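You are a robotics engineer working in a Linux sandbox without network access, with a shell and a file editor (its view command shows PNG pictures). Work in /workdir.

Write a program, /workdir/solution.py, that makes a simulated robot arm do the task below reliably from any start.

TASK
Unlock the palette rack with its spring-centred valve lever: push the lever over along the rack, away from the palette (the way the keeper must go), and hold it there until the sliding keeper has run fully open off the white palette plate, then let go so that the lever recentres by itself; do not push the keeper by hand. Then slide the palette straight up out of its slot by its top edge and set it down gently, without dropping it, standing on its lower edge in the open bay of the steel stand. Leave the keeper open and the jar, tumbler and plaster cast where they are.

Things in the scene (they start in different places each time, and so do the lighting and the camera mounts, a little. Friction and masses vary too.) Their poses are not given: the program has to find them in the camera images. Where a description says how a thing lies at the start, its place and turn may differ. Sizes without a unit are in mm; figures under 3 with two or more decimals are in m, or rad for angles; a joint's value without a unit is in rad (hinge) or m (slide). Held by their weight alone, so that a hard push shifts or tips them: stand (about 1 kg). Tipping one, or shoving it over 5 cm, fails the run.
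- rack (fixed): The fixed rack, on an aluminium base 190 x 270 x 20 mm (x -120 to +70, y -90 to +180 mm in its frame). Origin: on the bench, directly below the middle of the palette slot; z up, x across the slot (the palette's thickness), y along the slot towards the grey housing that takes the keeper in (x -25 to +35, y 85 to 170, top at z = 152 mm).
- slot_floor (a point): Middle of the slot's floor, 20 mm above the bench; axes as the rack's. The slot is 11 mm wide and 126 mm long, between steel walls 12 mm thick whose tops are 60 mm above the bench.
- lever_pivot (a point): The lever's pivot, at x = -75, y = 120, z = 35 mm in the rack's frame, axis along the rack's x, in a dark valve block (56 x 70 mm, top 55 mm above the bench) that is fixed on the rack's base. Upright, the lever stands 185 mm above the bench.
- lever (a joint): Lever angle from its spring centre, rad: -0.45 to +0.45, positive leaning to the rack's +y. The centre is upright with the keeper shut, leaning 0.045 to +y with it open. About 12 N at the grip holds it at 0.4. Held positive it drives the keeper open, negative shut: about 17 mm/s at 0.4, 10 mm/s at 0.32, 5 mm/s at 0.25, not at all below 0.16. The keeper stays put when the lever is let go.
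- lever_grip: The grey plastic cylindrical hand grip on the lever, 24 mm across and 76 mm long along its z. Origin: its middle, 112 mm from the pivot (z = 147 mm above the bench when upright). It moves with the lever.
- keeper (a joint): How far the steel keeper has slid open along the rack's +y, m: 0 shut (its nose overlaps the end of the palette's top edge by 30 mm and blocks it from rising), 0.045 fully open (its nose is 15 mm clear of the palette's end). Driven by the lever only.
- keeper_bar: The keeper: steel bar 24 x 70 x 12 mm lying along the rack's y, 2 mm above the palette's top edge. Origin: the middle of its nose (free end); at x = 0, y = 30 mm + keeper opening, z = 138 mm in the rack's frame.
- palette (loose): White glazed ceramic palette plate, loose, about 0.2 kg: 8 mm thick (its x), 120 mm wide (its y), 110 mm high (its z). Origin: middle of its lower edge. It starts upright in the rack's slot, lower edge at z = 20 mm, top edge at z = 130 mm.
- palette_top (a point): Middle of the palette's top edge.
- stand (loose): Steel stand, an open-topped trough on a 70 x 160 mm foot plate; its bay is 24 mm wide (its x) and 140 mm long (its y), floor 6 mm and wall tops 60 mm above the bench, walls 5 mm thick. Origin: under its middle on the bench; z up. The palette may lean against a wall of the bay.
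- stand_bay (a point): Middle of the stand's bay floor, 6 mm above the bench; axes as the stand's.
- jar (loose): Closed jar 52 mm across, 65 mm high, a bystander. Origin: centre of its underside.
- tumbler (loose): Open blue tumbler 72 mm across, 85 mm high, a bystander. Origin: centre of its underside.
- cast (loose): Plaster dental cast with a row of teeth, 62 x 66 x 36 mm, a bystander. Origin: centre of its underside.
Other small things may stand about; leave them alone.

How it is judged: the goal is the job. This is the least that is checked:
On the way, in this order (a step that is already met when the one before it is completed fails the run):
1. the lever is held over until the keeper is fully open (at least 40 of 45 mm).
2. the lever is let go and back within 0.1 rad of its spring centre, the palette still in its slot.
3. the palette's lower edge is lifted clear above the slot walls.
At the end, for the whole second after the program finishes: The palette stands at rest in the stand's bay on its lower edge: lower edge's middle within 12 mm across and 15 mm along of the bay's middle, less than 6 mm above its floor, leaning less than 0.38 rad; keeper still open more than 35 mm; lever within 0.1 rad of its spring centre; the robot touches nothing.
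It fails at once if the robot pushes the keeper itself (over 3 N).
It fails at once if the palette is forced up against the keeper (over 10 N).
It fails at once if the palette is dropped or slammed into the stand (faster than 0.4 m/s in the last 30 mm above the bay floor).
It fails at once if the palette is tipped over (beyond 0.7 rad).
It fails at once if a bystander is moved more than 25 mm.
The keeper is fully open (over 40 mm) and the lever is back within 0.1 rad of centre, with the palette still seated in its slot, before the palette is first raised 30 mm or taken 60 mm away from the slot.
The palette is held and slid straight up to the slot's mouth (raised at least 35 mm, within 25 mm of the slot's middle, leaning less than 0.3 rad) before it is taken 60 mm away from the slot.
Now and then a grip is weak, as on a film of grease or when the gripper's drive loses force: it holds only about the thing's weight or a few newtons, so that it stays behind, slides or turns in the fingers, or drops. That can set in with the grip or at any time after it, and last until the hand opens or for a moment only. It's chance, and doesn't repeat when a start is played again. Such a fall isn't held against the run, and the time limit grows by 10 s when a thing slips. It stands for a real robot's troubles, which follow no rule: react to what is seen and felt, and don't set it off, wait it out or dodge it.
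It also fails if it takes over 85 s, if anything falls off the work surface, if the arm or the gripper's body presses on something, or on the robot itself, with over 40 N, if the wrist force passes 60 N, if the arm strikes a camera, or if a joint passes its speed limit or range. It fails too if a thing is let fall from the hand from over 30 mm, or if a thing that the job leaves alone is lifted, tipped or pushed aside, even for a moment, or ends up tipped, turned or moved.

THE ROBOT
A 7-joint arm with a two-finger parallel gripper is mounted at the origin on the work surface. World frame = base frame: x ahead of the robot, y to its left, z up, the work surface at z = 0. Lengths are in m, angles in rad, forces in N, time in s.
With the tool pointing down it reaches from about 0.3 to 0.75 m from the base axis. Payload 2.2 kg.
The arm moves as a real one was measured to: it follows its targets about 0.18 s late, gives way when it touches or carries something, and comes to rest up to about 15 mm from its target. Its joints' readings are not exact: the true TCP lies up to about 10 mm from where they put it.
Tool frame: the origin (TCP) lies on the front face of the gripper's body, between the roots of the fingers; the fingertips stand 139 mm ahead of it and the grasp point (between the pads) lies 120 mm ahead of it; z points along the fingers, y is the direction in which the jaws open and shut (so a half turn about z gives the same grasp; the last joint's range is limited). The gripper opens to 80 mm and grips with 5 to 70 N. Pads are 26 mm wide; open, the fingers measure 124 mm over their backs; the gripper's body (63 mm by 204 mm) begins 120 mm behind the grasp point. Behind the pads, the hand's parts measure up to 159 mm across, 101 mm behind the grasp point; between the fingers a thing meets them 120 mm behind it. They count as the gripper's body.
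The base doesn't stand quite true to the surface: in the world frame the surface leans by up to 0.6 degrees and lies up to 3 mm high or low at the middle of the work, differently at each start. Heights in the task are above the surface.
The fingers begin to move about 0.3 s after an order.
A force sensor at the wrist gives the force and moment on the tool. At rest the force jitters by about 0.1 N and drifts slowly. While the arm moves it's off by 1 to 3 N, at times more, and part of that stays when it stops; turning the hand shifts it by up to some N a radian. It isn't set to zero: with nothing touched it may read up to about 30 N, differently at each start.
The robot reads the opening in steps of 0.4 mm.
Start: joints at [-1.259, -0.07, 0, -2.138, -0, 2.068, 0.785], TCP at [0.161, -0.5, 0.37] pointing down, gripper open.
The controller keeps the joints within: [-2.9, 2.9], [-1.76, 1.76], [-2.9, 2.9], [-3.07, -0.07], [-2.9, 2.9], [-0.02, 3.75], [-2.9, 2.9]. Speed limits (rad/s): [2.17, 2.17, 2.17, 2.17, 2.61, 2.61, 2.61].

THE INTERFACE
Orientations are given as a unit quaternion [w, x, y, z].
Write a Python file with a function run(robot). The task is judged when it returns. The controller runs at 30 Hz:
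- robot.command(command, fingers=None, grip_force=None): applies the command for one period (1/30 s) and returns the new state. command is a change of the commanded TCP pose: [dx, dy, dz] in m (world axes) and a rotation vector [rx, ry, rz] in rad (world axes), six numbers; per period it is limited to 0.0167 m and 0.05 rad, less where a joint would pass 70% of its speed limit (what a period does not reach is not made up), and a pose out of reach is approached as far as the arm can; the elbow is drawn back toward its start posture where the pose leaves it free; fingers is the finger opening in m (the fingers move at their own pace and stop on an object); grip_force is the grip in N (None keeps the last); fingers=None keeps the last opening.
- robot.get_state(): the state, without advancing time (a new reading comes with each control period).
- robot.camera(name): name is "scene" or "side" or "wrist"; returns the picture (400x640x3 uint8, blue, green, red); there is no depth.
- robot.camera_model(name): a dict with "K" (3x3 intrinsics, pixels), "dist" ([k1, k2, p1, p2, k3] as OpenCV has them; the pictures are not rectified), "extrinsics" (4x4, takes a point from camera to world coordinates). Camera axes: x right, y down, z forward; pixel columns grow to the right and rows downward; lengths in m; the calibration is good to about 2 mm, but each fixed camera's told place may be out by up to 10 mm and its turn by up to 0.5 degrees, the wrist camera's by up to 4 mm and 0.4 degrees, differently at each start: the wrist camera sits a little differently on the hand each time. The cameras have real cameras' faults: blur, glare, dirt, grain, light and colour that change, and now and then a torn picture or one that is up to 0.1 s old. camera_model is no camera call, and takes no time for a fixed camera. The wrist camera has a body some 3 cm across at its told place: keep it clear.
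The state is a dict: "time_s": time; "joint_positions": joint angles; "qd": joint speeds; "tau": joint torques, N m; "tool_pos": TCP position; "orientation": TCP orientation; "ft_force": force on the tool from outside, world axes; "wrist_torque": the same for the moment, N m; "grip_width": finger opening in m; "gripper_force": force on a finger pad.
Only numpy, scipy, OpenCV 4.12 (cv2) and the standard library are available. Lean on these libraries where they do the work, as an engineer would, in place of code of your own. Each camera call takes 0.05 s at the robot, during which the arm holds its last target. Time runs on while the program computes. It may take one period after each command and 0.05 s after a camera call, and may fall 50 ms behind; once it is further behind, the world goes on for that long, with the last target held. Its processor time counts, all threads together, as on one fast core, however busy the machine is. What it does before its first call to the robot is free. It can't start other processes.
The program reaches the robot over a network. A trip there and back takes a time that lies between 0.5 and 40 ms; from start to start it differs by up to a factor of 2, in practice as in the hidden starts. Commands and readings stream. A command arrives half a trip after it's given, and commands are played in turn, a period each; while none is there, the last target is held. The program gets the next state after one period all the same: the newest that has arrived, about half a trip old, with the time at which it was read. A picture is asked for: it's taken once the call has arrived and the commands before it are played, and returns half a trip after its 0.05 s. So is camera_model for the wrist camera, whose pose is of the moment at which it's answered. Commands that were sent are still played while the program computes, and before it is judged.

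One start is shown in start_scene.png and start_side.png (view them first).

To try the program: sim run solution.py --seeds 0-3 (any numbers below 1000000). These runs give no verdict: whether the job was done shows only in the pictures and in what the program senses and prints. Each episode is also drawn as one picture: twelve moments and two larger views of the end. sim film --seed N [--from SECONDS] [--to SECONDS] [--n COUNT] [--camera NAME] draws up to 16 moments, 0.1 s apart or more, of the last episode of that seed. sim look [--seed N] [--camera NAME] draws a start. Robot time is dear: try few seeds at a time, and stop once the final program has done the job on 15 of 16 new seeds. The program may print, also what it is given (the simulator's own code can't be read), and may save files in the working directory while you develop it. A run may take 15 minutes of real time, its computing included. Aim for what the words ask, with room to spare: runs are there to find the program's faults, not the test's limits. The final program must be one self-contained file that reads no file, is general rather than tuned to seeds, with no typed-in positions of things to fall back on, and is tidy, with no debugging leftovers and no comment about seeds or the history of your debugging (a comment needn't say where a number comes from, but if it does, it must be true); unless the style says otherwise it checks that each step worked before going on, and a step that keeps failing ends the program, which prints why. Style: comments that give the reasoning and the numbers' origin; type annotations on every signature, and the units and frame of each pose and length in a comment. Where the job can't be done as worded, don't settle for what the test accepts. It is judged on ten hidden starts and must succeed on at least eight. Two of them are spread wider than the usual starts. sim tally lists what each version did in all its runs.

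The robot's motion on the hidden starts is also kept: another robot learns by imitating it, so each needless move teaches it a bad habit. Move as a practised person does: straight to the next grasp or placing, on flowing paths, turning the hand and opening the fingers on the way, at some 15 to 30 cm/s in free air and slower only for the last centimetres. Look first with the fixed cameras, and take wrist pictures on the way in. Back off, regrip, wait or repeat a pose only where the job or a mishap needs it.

View /workdir/start_scene.png

View /workdir/start_side.png

```bash
cd /workdir; ls -la; sim --help; sim run --help; sim look --help; sim film --help; nproc; python3 -V
```

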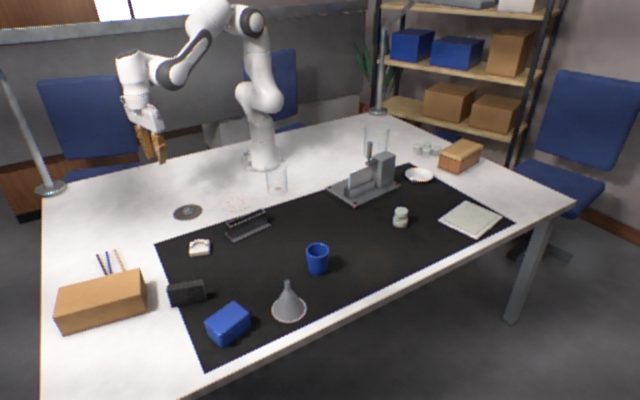

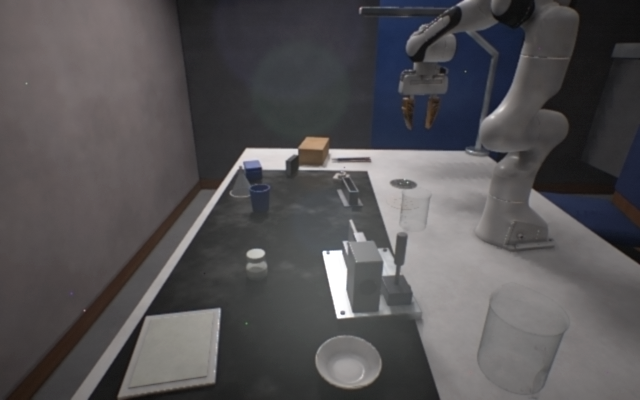

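```text
total 556
drwxr-xr-x  3 agent agent   4096 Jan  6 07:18 .
drwxr-xr-x 23 root  root    4096 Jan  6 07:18 ..
drwxr-xr-x  2 agent agent   4096 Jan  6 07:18 pics
-rw-r--r--  1 agent agent 291993 Jan  1  1970 start_scene.png
-rw-r--r--  1 agent agent 261046 Jan  1  1970 start_side.png
usage: sim [-h] {run,look,film,tally} ...

positional arguments:
  {run,look,film,tally}

options:
  -h, --help            show this help message and exit
usage: sim run [-h] [--seeds SEEDS] [--film] program

positional arguments:
  program

options:
  -h, --help     show this help message and exit
  --seeds SEEDS
  --film
usage: sim look [-h] [--seed SEED] [--camera CAMERA]

options:
  -h, --help       show this help message and exit
  --seed SEED
  --camera CAMERA
usage: sim film [-h] [--seed SEED] [--from START] [--to STOP] [--n N]
                [--camera CAMERA]

options:
  -h, --help       show this help message and exit
  --seed SEED
  --from START
  --to STOP
  --n N
  --camera CAMERA
4
Python 3.13.15
```

```bash
cd /workdir; for s in 0 1 2; do sim look --seed $s; done; sim look --seed 0 --camera wrist; ls pics; sim tally; python3 -c "import matplotlib" ; pip list 2>/dev/null
```

```text
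picture: /workdir/pics/look_1.png
picture: /workdir/pics/look_2.png
picture: /workdir/pics/look_3.png
picture: /workdir/pics/look_4.png
look_1.png
look_2.png
look_3.png
look_4.png
no runs yet
Traceback (most recent call last):
  File "<string>", line 1, in <module>
    import matplotlib
ModuleNotFoundError: No module named 'matplotlib'
```

View /workdir/pics/look_1.png

View /workdir/pics/look_2.png

View /workdir/pics/look_4.png

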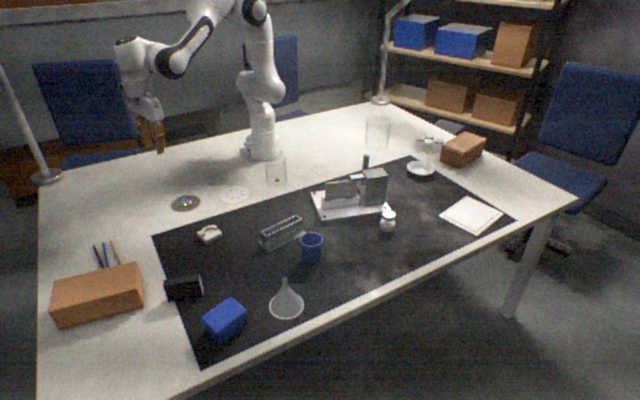

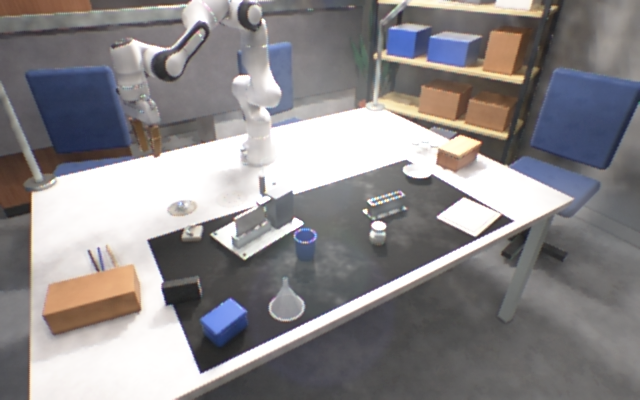

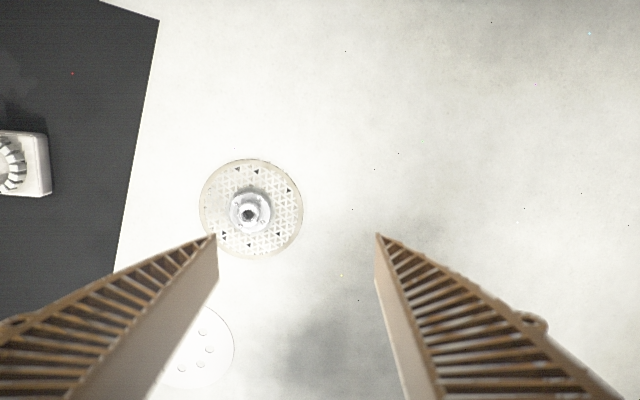

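```bash
cd /workdir; for s in 2 3 4 5 6 7 8 9 10 11 12 13; do sim look --seed $s; done >/dev/null; ls pics; cat > mont.py <<'E'
import cv2,sys,numpy as np
def mont(ims,c):
    while len(ims)%c: ims.append(np.zeros_like(ims[0]))
    return np.vstack([np.hstack(ims[i:i+c]) for i in range(0,len(ims),c)])
E
python3 -c "
from mont import *
ims=[cv2.resize(cv2.imread(f'pics/look_{i}.png')[110:330,130:530],None,fx=1.5,fy=1.5,interpolation=cv2.INTER_CUBIC) for i in range(5,17)]
cv2.imwrite('m.png',mont(ims,3))"
```

View /workdir/m.png

```text
look_1.png
look_10.png
look_11.png
look_12.png
look_13.png
look_14.png
look_15.png
look_16.png
look_2.png
look_3.png
look_4.png
look_5.png
look_6.png
look_7.png
look_8.png
look_9.png
```

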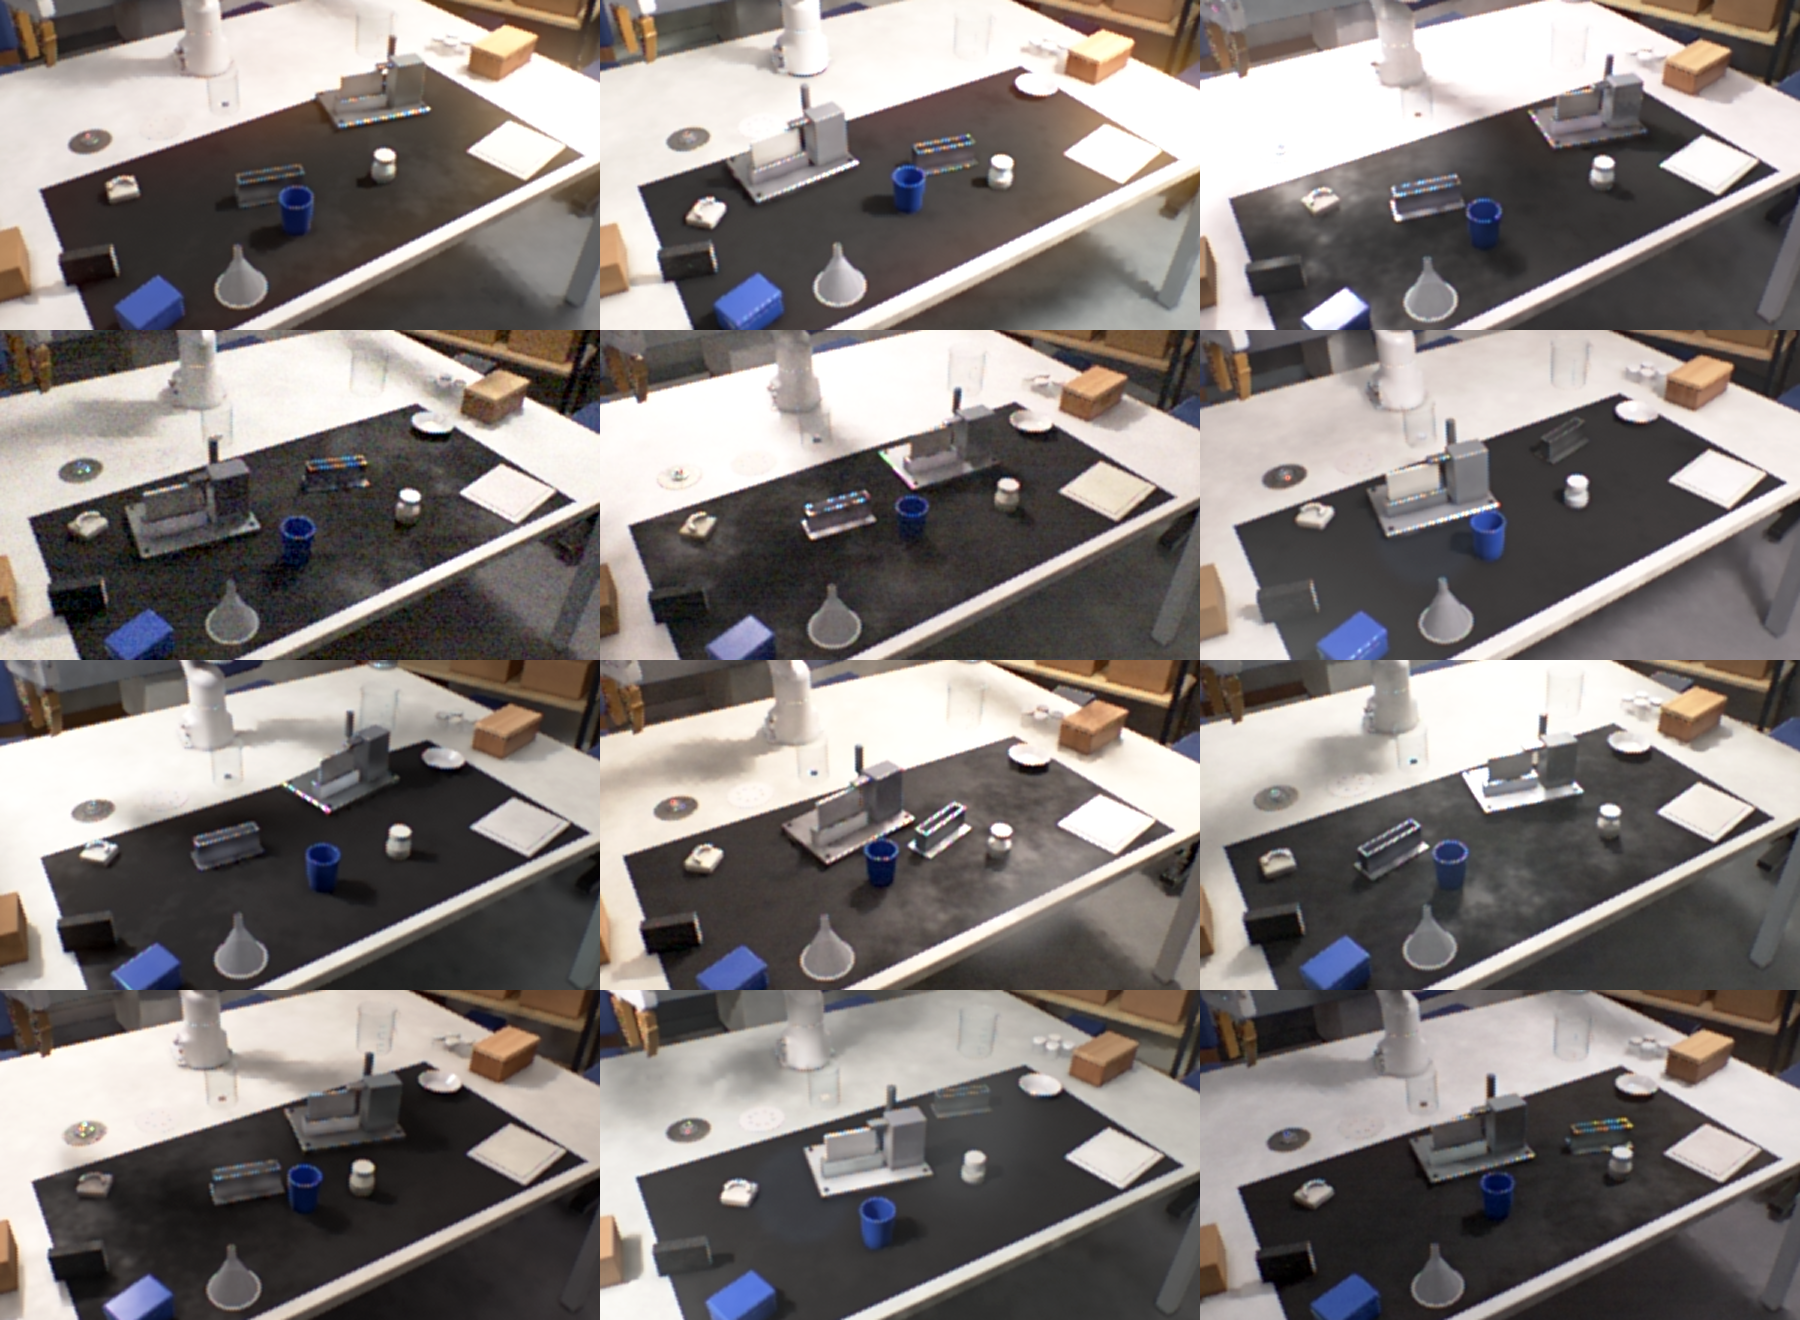

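```bash
cd /workdir; mkdir -p data; cat > collect.py <<'E'
import numpy as np, pickle, time, os
from scipy.spatial.transform import Rotation as R
def run(robot):
    D=dict(pics=[],log=[])
    def snap(n):
        s0=robot.get_state()
        im=robot.camera(n); m=robot.camera_model(n)
        D['pics'].append(dict(name=n,im=im,m=m,s0=s0,s=robot.get_state()))
    for n in ['scene','side']*2+['wrist']: snap(n)
    s=robot.get_state(); print(s)
    p=np.array(s['tool_pos']); q=s['orientation']; r=R.from_quat(q,scalar_first=True)
    print(r.as_matrix().round(3))
    for k in D['pics'][:2]+D['pics'][-1:]: print(k['m'])
    def go(p1,r1,T,hold=12):
        nonlocal p,r
        n=int(T*30); dp=np.array(p1)-p; dr=(r1*r.inv()).as_rotvec(); last=0
        for i in range(1,n+1+hold):
            t=min(i/n,1); u=10*t**3-15*t**4+6*t**5
            s=robot.command(np.r_[dp,dr]*(u-last)); last=u
            D['log'].append((p+dp*u,(R.from_rotvec(dr*u)*r).as_rotvec(),s))
        p=np.array(p1); r=r1
    down=lambda a:R.from_euler('z',a)*R.from_euler('x',np.pi)
    go([.42,-.2,.42],down(0),2.0); snap('wrist')
    go([.42,0,.42],down(0),1.2); snap('wrist')
    go([.42,.2,.42],down(0),1.2); snap('wrist')
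    print(robot.get_state())
    pickle.dump(D,open(f'data/c_{time.time_ns()}.pkl','wb'))
E
time sim run collect.py --seeds 0-1; ls data
```

```text
seed 0: ran (7.48 s)
  peaks (forces smoothed over 0.04 s; joint_speed as a share of its limit): {'wrist_N': 1.46, 'joint_speed': 0.25}
  printed:
    {'time_s': 0.3333, 'joint_positions': array([-1.25901608e+00, -7.12788238e-02,  2.94120641e-06, -2.13741590e+00,
            2.59957139e-05,  2.06765197e+00,  7.85000565e-01]), 'qd': array([-1.29848270e-03, -1.54031790e-07, -1.97486960e-04,  1.25439327e-03,
            7.80823196e-05,  5.90211242e-04, -6.37919984e-04]), 'tau': array([ -0.04064852, -27.38369174,  -0.12941536,  22.45337965,
             0.55434249,   2.33838098,   0.1059493 ]), 'tool_pos': array([ 0.16108297, -0.49979075,  0.3712634 ]), 'orientation': array([ 4.36789908e-04,  8.08314070e-01, -5.88751043e-01,  6.18928372e-04]), 'ft_force': array([  3.70112098,   7.31884928, -12.21416709]), 'wrist_torque': array([ 0.24092699, -0.01008806,  0.06035793]), 'gripper_force': 0.0, 'grip_width': 0.080373}
    [[ 0.307 -0.952  0.   ]
     [-0.952 -0.307 -0.001]
     [ 0.002 -0.    -1.   ]]
    {'K': array([[392.58,   0.  , 317.79],
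           [  0.  , 392.03, 199.69],
           [  0.  ,   0.  ,   1.  ]]), 'dist': array([-0.05533,  0.06123, -0.00026,  0.00124, -0.02078]), 'extrinsics': array([[ 0.51119767,  0.48425368, -0.71005303,  1.56144618],
           [ 0.85940974, -0.27879832,  0.42858651, -0.6400404 ],
           [ 0.009583  , -0.82931892, -0.55869338,  0.89011577],
           [ 0.        ,  0.        ,  0.        ,  1.        ]])}
    {'K': array([[366.26666667,   0.        , 319.5       ],
           [  0.        , 366.26666667, 199.5       ],
           [  0.        ,   0.        ,   1.        ]]), 'dist': array([-0.05,  0.06,  0.  ,  0.  ,  0.  ]), 'extrinsics': array([[-0.99875998, -0.03687529,  0.03344707,  0.55284853],
           [-0.04497405,  0.38018058, -0.9238182 ,  1.00018719],
           [ 0.02135013, -0.9241769 , -0.38136758,  0.54248545],
           [ 0.        ,  0.        ,  0.        ,  1.        ]])}
    {'K': array([[387.35,   0.  , 329.25],
           [  0.  , 386.82, 203.15],
           [  0.  ,   0.  ,   1.  ]]), 'dist': array([-0.05678,  0.06827, -0.00022,  0.00083, -0.02181]), 'extrinsics': array([[-9.51576411e-01, -2.98115728e-01, -7.50289731e-02,
             1.65068501e-01],
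           [-3.07411136e-01,  9.23473089e-01,  2.29555762e-01,
            -5.73376833e-01],
           [ 8.53054313e-04,  2.41504590e-01, -9.70399302e-01,
             4.17895290e-01],
           [ 0.00000000e+00,  0.00000000e+00,  0.00000000e+00,
             1.00000000e+00]])}
    {'time_s': 6.175, 'joint_positions': array([ 0.0343488 , -0.32356004,  0.36622411, -2.25555598,  0.13072247,
            1.94318148,  1.10938843]), 'qd': array([ 1.39532021e-01,  1.12007800e-02, -1.31295863e-01,  1.25471911e-04,
           -3.00558621e-02, -3.11866607e-04,  3.19457877e-02]), 'tau': array([  1.01973387, -17.16114462,  -4.01932035,  24.1288029 ,
            -0.18246052,   2.82848901,   0.53781194]), 'tool_pos': array([0.41510882, 0.19602225, 0.41764453]), 'orientation': array([-0.00243685,  0.99997524,  0.00510687, -0.0041843 ]), 'ft_force': array([ -5.14011752,   3.02009292, -11.90738364]), 'wrist_torque': array([-0.05218361,  0.23676384,  0.03919618]), 'gripper_force': 0.0, 'grip_width': 0.080373}
seed 1: ran (7.52 s)
  peaks (forces smoothed over 0.04 s; joint_speed as a share of its limit): {'wrist_N': 1.5, 'joint_speed': 0.25}
  printed:
    {'time_s': 0.35, 'joint_positions': array([-1.25899238e+00, -7.12817928e-02,  1.92370730e-05, -2.13740673e+00,
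           -3.98498864e-06,  2.06766534e+00,  7.85011791e-01]), 'qd': array([ 0.00059908,  0.00036983,  0.00082903, -0.000506  ,  0.00067211,
            0.00048454, -0.00023317]), 'tau': array([  0.24089948, -27.46246079,   0.19300512,  22.4258052 ,
             0.59637676,   2.35078985,   0.10052694]), 'tool_pos': array([ 0.16110131, -0.49978987,  0.37127041]), 'orientation': array([ 4.55406544e-04,  8.08326720e-01, -5.88733658e-01,  6.21143852e-04]), 'ft_force': array([ 1.03029969, -6.76037512, -2.9780126 ]), 'wrist_torque': array([ 0.0062143 , -0.00320755,  0.02298501]), 'gripper_force': 0.0, 'grip_width': 0.080373}
    [[ 0.307 -0.952  0.   ]
     [-0.952 -0.307 -0.001]
     [ 0.002  0.    -1.   ]]
    {'K': array([[392.58,   0.  , 317.79],
           [  0.  , 392.03, 199.69],
           [  0.  ,   0.  ,   1.  ]]), 'dist': array([-0.05533,  0.06123, -0.00026,  0.00124, -0.02078]), 'extrinsics': array([[ 0.52437051,  0.45934271, -0.71696572,  1.57280139],
           [ 0.8514739 , -0.27765904,  0.44485689, -0.65485996],
           [ 0.00526975, -0.84374743, -0.53671454,  0.8406903 ],
           [ 0.        ,  0.        ,  0.        ,  1.        ]])}
    {'K': array([[366.26666667,   0.        , 319.5       ],
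           [  0.        , 366.26666667, 199.5       ],
           [  0.        ,   0.        ,   1.        ]]), 'dist': array([-0.05,  0.06,  0.  ,  0.  ,  0.  ]), 'extrinsics': array([[-0.99967657,  0.00124795,  0.02540062,  0.5569781 ],
           [-0.0229915 ,  0.38253137, -0.9236564 ,  1.01740435],
           [-0.01086921, -0.92394166, -0.38237895,  0.54835192],
           [ 0.        ,  0.        ,  0.        ,  1.        ]])}
    {'K': array([[387.35,   0.  , 329.25],
           [  0.  , 386.82, 203.15],
           [  0.  ,   0.  ,   1.  ]]), 'dist': array([-0.05678,  0.06827, -0.00022,  0.00083, -0.02181]), 'extrinsics': array([[-9.51578807e-01, -2.98108913e-01, -7.50256619e-02,
             1.65061799e-01],
           [-3.07403720e-01,  9.23476114e-01,  2.29553524e-01,
            -5.73378137e-01],
           [ 8.52455395e-04,  2.41501436e-01, -9.70400088e-01,
             4.17892875e-01],
           [ 0.00000000e+00,  0.00000000e+00,  0.00000000e+00,
             1.00000000e+00]])}
    {'time_s': 6.2083, 'joint_positions': array([ 0.0355266 , -0.32350289,  0.3651054 , -2.2555921 ,  0.13054277,
            1.94316444,  1.10969424]), 'qd': array([ 0.13856512,  0.01104797, -0.12766131, -0.00073479, -0.03001992,
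            0.00123695,  0.03302356]), 'tau': array([  1.01265024, -16.87817882,  -3.89119094,  24.14166745,
            -0.17615874,   2.87636042,   0.52873717]), 'tool_pos': array([0.41508929, 0.19601304, 0.41766629]), 'orientation': array([-0.00252444,  0.9999752 ,  0.00504406, -0.00421625]), 'ft_force': array([ 2.82603554, -0.54145592, -2.99448558]), 'wrist_torque': array([-0.0066642 ,  0.0755922 ,  0.01430411]), 'gripper_force': 0.0, 'grip_width': 0.080373}
seed 0 drawn, picture: /workdir/pics/film_2_0.png
seed 1 drawn, picture: /workdir/pics/film_2_1.png
2 run
c_1799220028977626070.pkl
c_1799220029053594141.pkl

real	0m16.808s
user	0m0.052s
sys	0m0.011s
```

```bash
cd /workdir; python3 -c "
from mont import *
import pickle,glob
ims=[]
for f in sorted(glob.glob('data/c_*')):
    D=pickle.load(open(f,'rb'))
    ims+=[p['im'] for p in D['pics'][5:]]
    ims+=[cv2.resize(D['pics'][0]['im'][130:290,190:446],(640,400),interpolation=cv2.INTER_CUBIC),D['pics'][1]['im'],D['pics'][3]['im']]
cv2.imwrite('m.png',mont(ims,3))
np.set_printoptions(precision=4,suppress=True,linewidth=200)
for p,r,s in D['log'][::4]: print(s['time_s'],p,s['tool_pos']-p,s['ft_force'],s['orientation'])
"
```

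View /workdir/m.png

```text
0.3833 [ 0.1611 -0.4998  0.3713] [-0. -0. -0.] [ 1.0867 -6.783  -3.2334] [ 0.0004  0.8083 -0.5887  0.0006]
0.5167 [ 0.1624 -0.4983  0.3715] [-0.0013 -0.0015 -0.0003] [ 0.892  -6.7564 -3.1241] [ 0.0004  0.8083 -0.5887  0.0006]
0.65 [ 0.168  -0.4918  0.3726] [-0.0066 -0.0079 -0.0013] [ 0.8259 -6.8312 -3.3804] [ 0.0005  0.8085 -0.5885  0.0006]
0.7833 [ 0.1796 -0.4783  0.3748] [-0.0142 -0.02   -0.0035] [ 0.4221 -7.0323 -3.8782] [ 0.0006  0.8109 -0.5852  0.0005]
0.9167 [ 0.1978 -0.4573  0.3782] [-0.0214 -0.0351 -0.0067] [-0.2796 -7.2341 -3.8953] [ 0.0006  0.8214 -0.5703 -0.0004]
1.05 [ 0.222  -0.4293  0.3827] [-0.0277 -0.0483 -0.0094] [-0.6932 -7.5774 -1.8082] [ 0.0005  0.8414 -0.5405 -0.0024]
1.1833 [ 0.2508 -0.3959  0.3882] [-0.0324 -0.0578 -0.0102] [-0.5894 -7.2927 -4.5502] [ 0.002   0.8683 -0.496  -0.0047]
1.3167 [ 0.2825 -0.3593  0.3941] [-0.0349 -0.0628 -0.0097] [ 2.0915 -6.2489 -1.091 ] [ 0.0051  0.8988 -0.4384 -0.007 ]
1.45 [ 0.3147 -0.322   0.4002] [-0.0347 -0.0627 -0.0089] [ 5.3169 -3.3125 -4.1224] [ 0.0066  0.9285 -0.3713 -0.0074]
1.5833 [ 0.3452 -0.2867  0.4059] [-0.0324 -0.0581 -0.0079] [ 2.4004 -1.6443 -5.2472] [ 0.0077  0.9542 -0.2989 -0.0068]
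1.7167 [ 0.3719 -0.2557  0.4109] [-0.0285 -0.0501 -0.0068] [ 2.1763 -3.555  -3.8298] [ 0.009   0.974  -0.2263 -0.006 ]
1.85 [ 0.3932 -0.231   0.415 ] [-0.0238 -0.0394 -0.007 ] [ 4.7597 -0.9589  1.0917] [ 0.0105  0.9872 -0.1593 -0.005 ]
1.9833 [ 0.4081 -0.2138  0.4178] [-0.0189 -0.0272 -0.0087] [ 2.98   -0.8676 -2.8571] [ 0.012   0.9946 -0.1026 -0.0045]
2.1167 [ 0.4166 -0.204   0.4194] [-0.0136 -0.0155 -0.0082] [ 2.9856  0.3361 -3.8813] [ 0.0137  0.9981 -0.0598 -0.0038]
2.25 [ 0.4197 -0.2003  0.4199] [-0.0084 -0.0058 -0.0055] [ 4.8693  0.1717 -3.6725] [ 0.0147  0.9994 -0.0322 -0.0021]
2.3833 [ 0.42 -0.2   0.42] [-0.0045  0.0005 -0.0032] [ 3.5437  0.0058 -2.6733] [ 0.0152  0.9997 -0.0181 -0.001 ]
2.5167 [ 0.42 -0.2   0.42] [-0.0034  0.0025 -0.0025] [ 2.8825 -0.343  -2.8694] [ 0.0147  0.9998 -0.0132 -0.0003]
2.65 [ 0.42 -0.2   0.42] [-0.0037  0.0022 -0.0023] [ 2.953  -0.4604 -3.0046] [ 0.0133  0.9998 -0.0122  0.0005]
2.8667 [ 0.42 -0.2   0.42] [-0.0038  0.0018 -0.0024] [ 2.8847 -0.3276 -3.2469] [ 0.0106  0.9999 -0.0119  0.0017]
3.0 [ 0.42   -0.1957  0.42  ] [-0.0037 -0.0022 -0.0024] [ 2.4485 -0.8289 -3.1317] [ 0.0096  0.9999 -0.0114  0.0021]
3.1333 [ 0.42   -0.1793  0.42  ] [-0.0031 -0.0169 -0.0024] [ 2.2216 -1.2394 -2.6505] [ 0.0086  0.9999 -0.0093  0.0021]
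3.2667 [ 0.42   -0.1495  0.42  ] [-0.0004 -0.0389 -0.0028] [ 2.9118 -1.1727 -3.9022] [ 0.0073  1.     -0.0007  0.0001]
3.4 [ 0.42   -0.1104  0.42  ] [ 0.0052 -0.0593 -0.003 ] [ 3.5321 -3.0556 -3.1882] [ 0.0049  1.      0.0062 -0.0032]
3.5333 [ 0.42   -0.0693  0.42  ] [ 0.0111 -0.0663 -0.0023] [-0.8234 -1.6927 -3.6918] [ 0.002   0.9999  0.0101 -0.0049]
3.6667 [ 0.42   -0.0341  0.42  ] [ 0.0139 -0.0578 -0.001 ] [ 2.1437 -0.0858 -4.8699] [ 0.0016  0.9999  0.0133 -0.0054]
3.8 [ 0.42   -0.0107  0.42  ] [ 0.0131 -0.0395  0.0003] [ 4.5777  0.0567 -2.8986] [ 0.0037  0.9999  0.0153 -0.0046]
3.9333 [ 0.42  -0.001  0.42 ] [ 0.0106 -0.0192  0.0011] [ 0.9929  1.0404 -5.8754] [ 0.0064  0.9999  0.0155 -0.0033]
4.0667 [0.42 0.   0.42] [ 0.0087 -0.0052  0.001 ] [ 2.9673  1.1861 -2.9179] [ 0.008   0.9999  0.0141 -0.0027]
4.2 [0.42 0.   0.42] [ 0.0079 -0.0009  0.0003] [ 3.0379 -0.2676 -3.2241] [ 0.0073  0.9999  0.0119 -0.0032]
4.3333 [0.42 0.   0.42] [ 0.0072 -0.0014  0.0002] [ 2.8931 -0.6082 -2.9548] [ 0.0045  0.9999  0.0095 -0.0032]
4.55 [0.42 0.   0.42] [ 0.0065 -0.0019  0.0008] [ 3.4039 -0.6473 -2.9156] [-0.0004  1.      0.0074 -0.0024]
4.6833 [0.42   0.0043 0.42  ] [ 0.0062 -0.0055  0.0009] [ 3.1996 -0.9094 -3.3143] [-0.0023  1.      0.007  -0.0021]
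4.8167 [0.42   0.0207 0.42  ] [ 0.0059 -0.0193  0.001 ] [ 2.965  -1.223  -3.2308] [-0.0039  1.      0.0065 -0.002 ]
4.95 [0.42   0.0505 0.42  ] [ 0.0057 -0.039   0.0011] [ 2.1359 -2.597  -3.3343] [-0.0041  1.      0.0065 -0.002 ]
5.0833 [0.42   0.0896 0.42  ] [ 0.0047 -0.0561  0.0006] [ 2.2418 -1.0533 -3.0241] [-0.0021  1.      0.0076 -0.0027]
5.2167 [0.42   0.1307 0.42  ] [ 0.0011 -0.0631 -0.0012] [ 3.2245 -0.2786 -3.8304] [ 0.0041  0.9999  0.0099 -0.0038]
5.35 [0.42   0.1659 0.42  ] [-0.0039 -0.0576 -0.002 ] [ 2.2471 -2.2836 -2.9603] [ 0.0096  0.9999  0.0118 -0.0015]
5.4833 [0.42   0.1893 0.42  ] [-0.0073 -0.0428 -0.0014] [ 2.7253  0.7083 -2.8351] [0.0124 0.9998 0.0129 0.0021]
5.6167 [0.42  0.199 0.42 ] [-0.0086 -0.0239 -0.0011] [ 2.3271  1.9389 -3.2696] [0.0109 0.9999 0.0124 0.0032]
5.75 [0.42 0.2  0.42] [-0.0079 -0.0092 -0.0016] [ 3.0158  1.9379 -3.5167] [0.0072 0.9999 0.0105 0.0015]
5.8833 [0.42 0.2  0.42] [-0.0065 -0.0038 -0.0025] [ 2.8218 -0.0022 -3.4576] [ 0.0042  1.      0.0085 -0.001 ]
6.0167 [0.42 0.2  0.42] [-0.0053 -0.0035 -0.0027] [ 2.8441 -0.2313 -3.1865] [ 0.0009  1.      0.0065 -0.0029]
```

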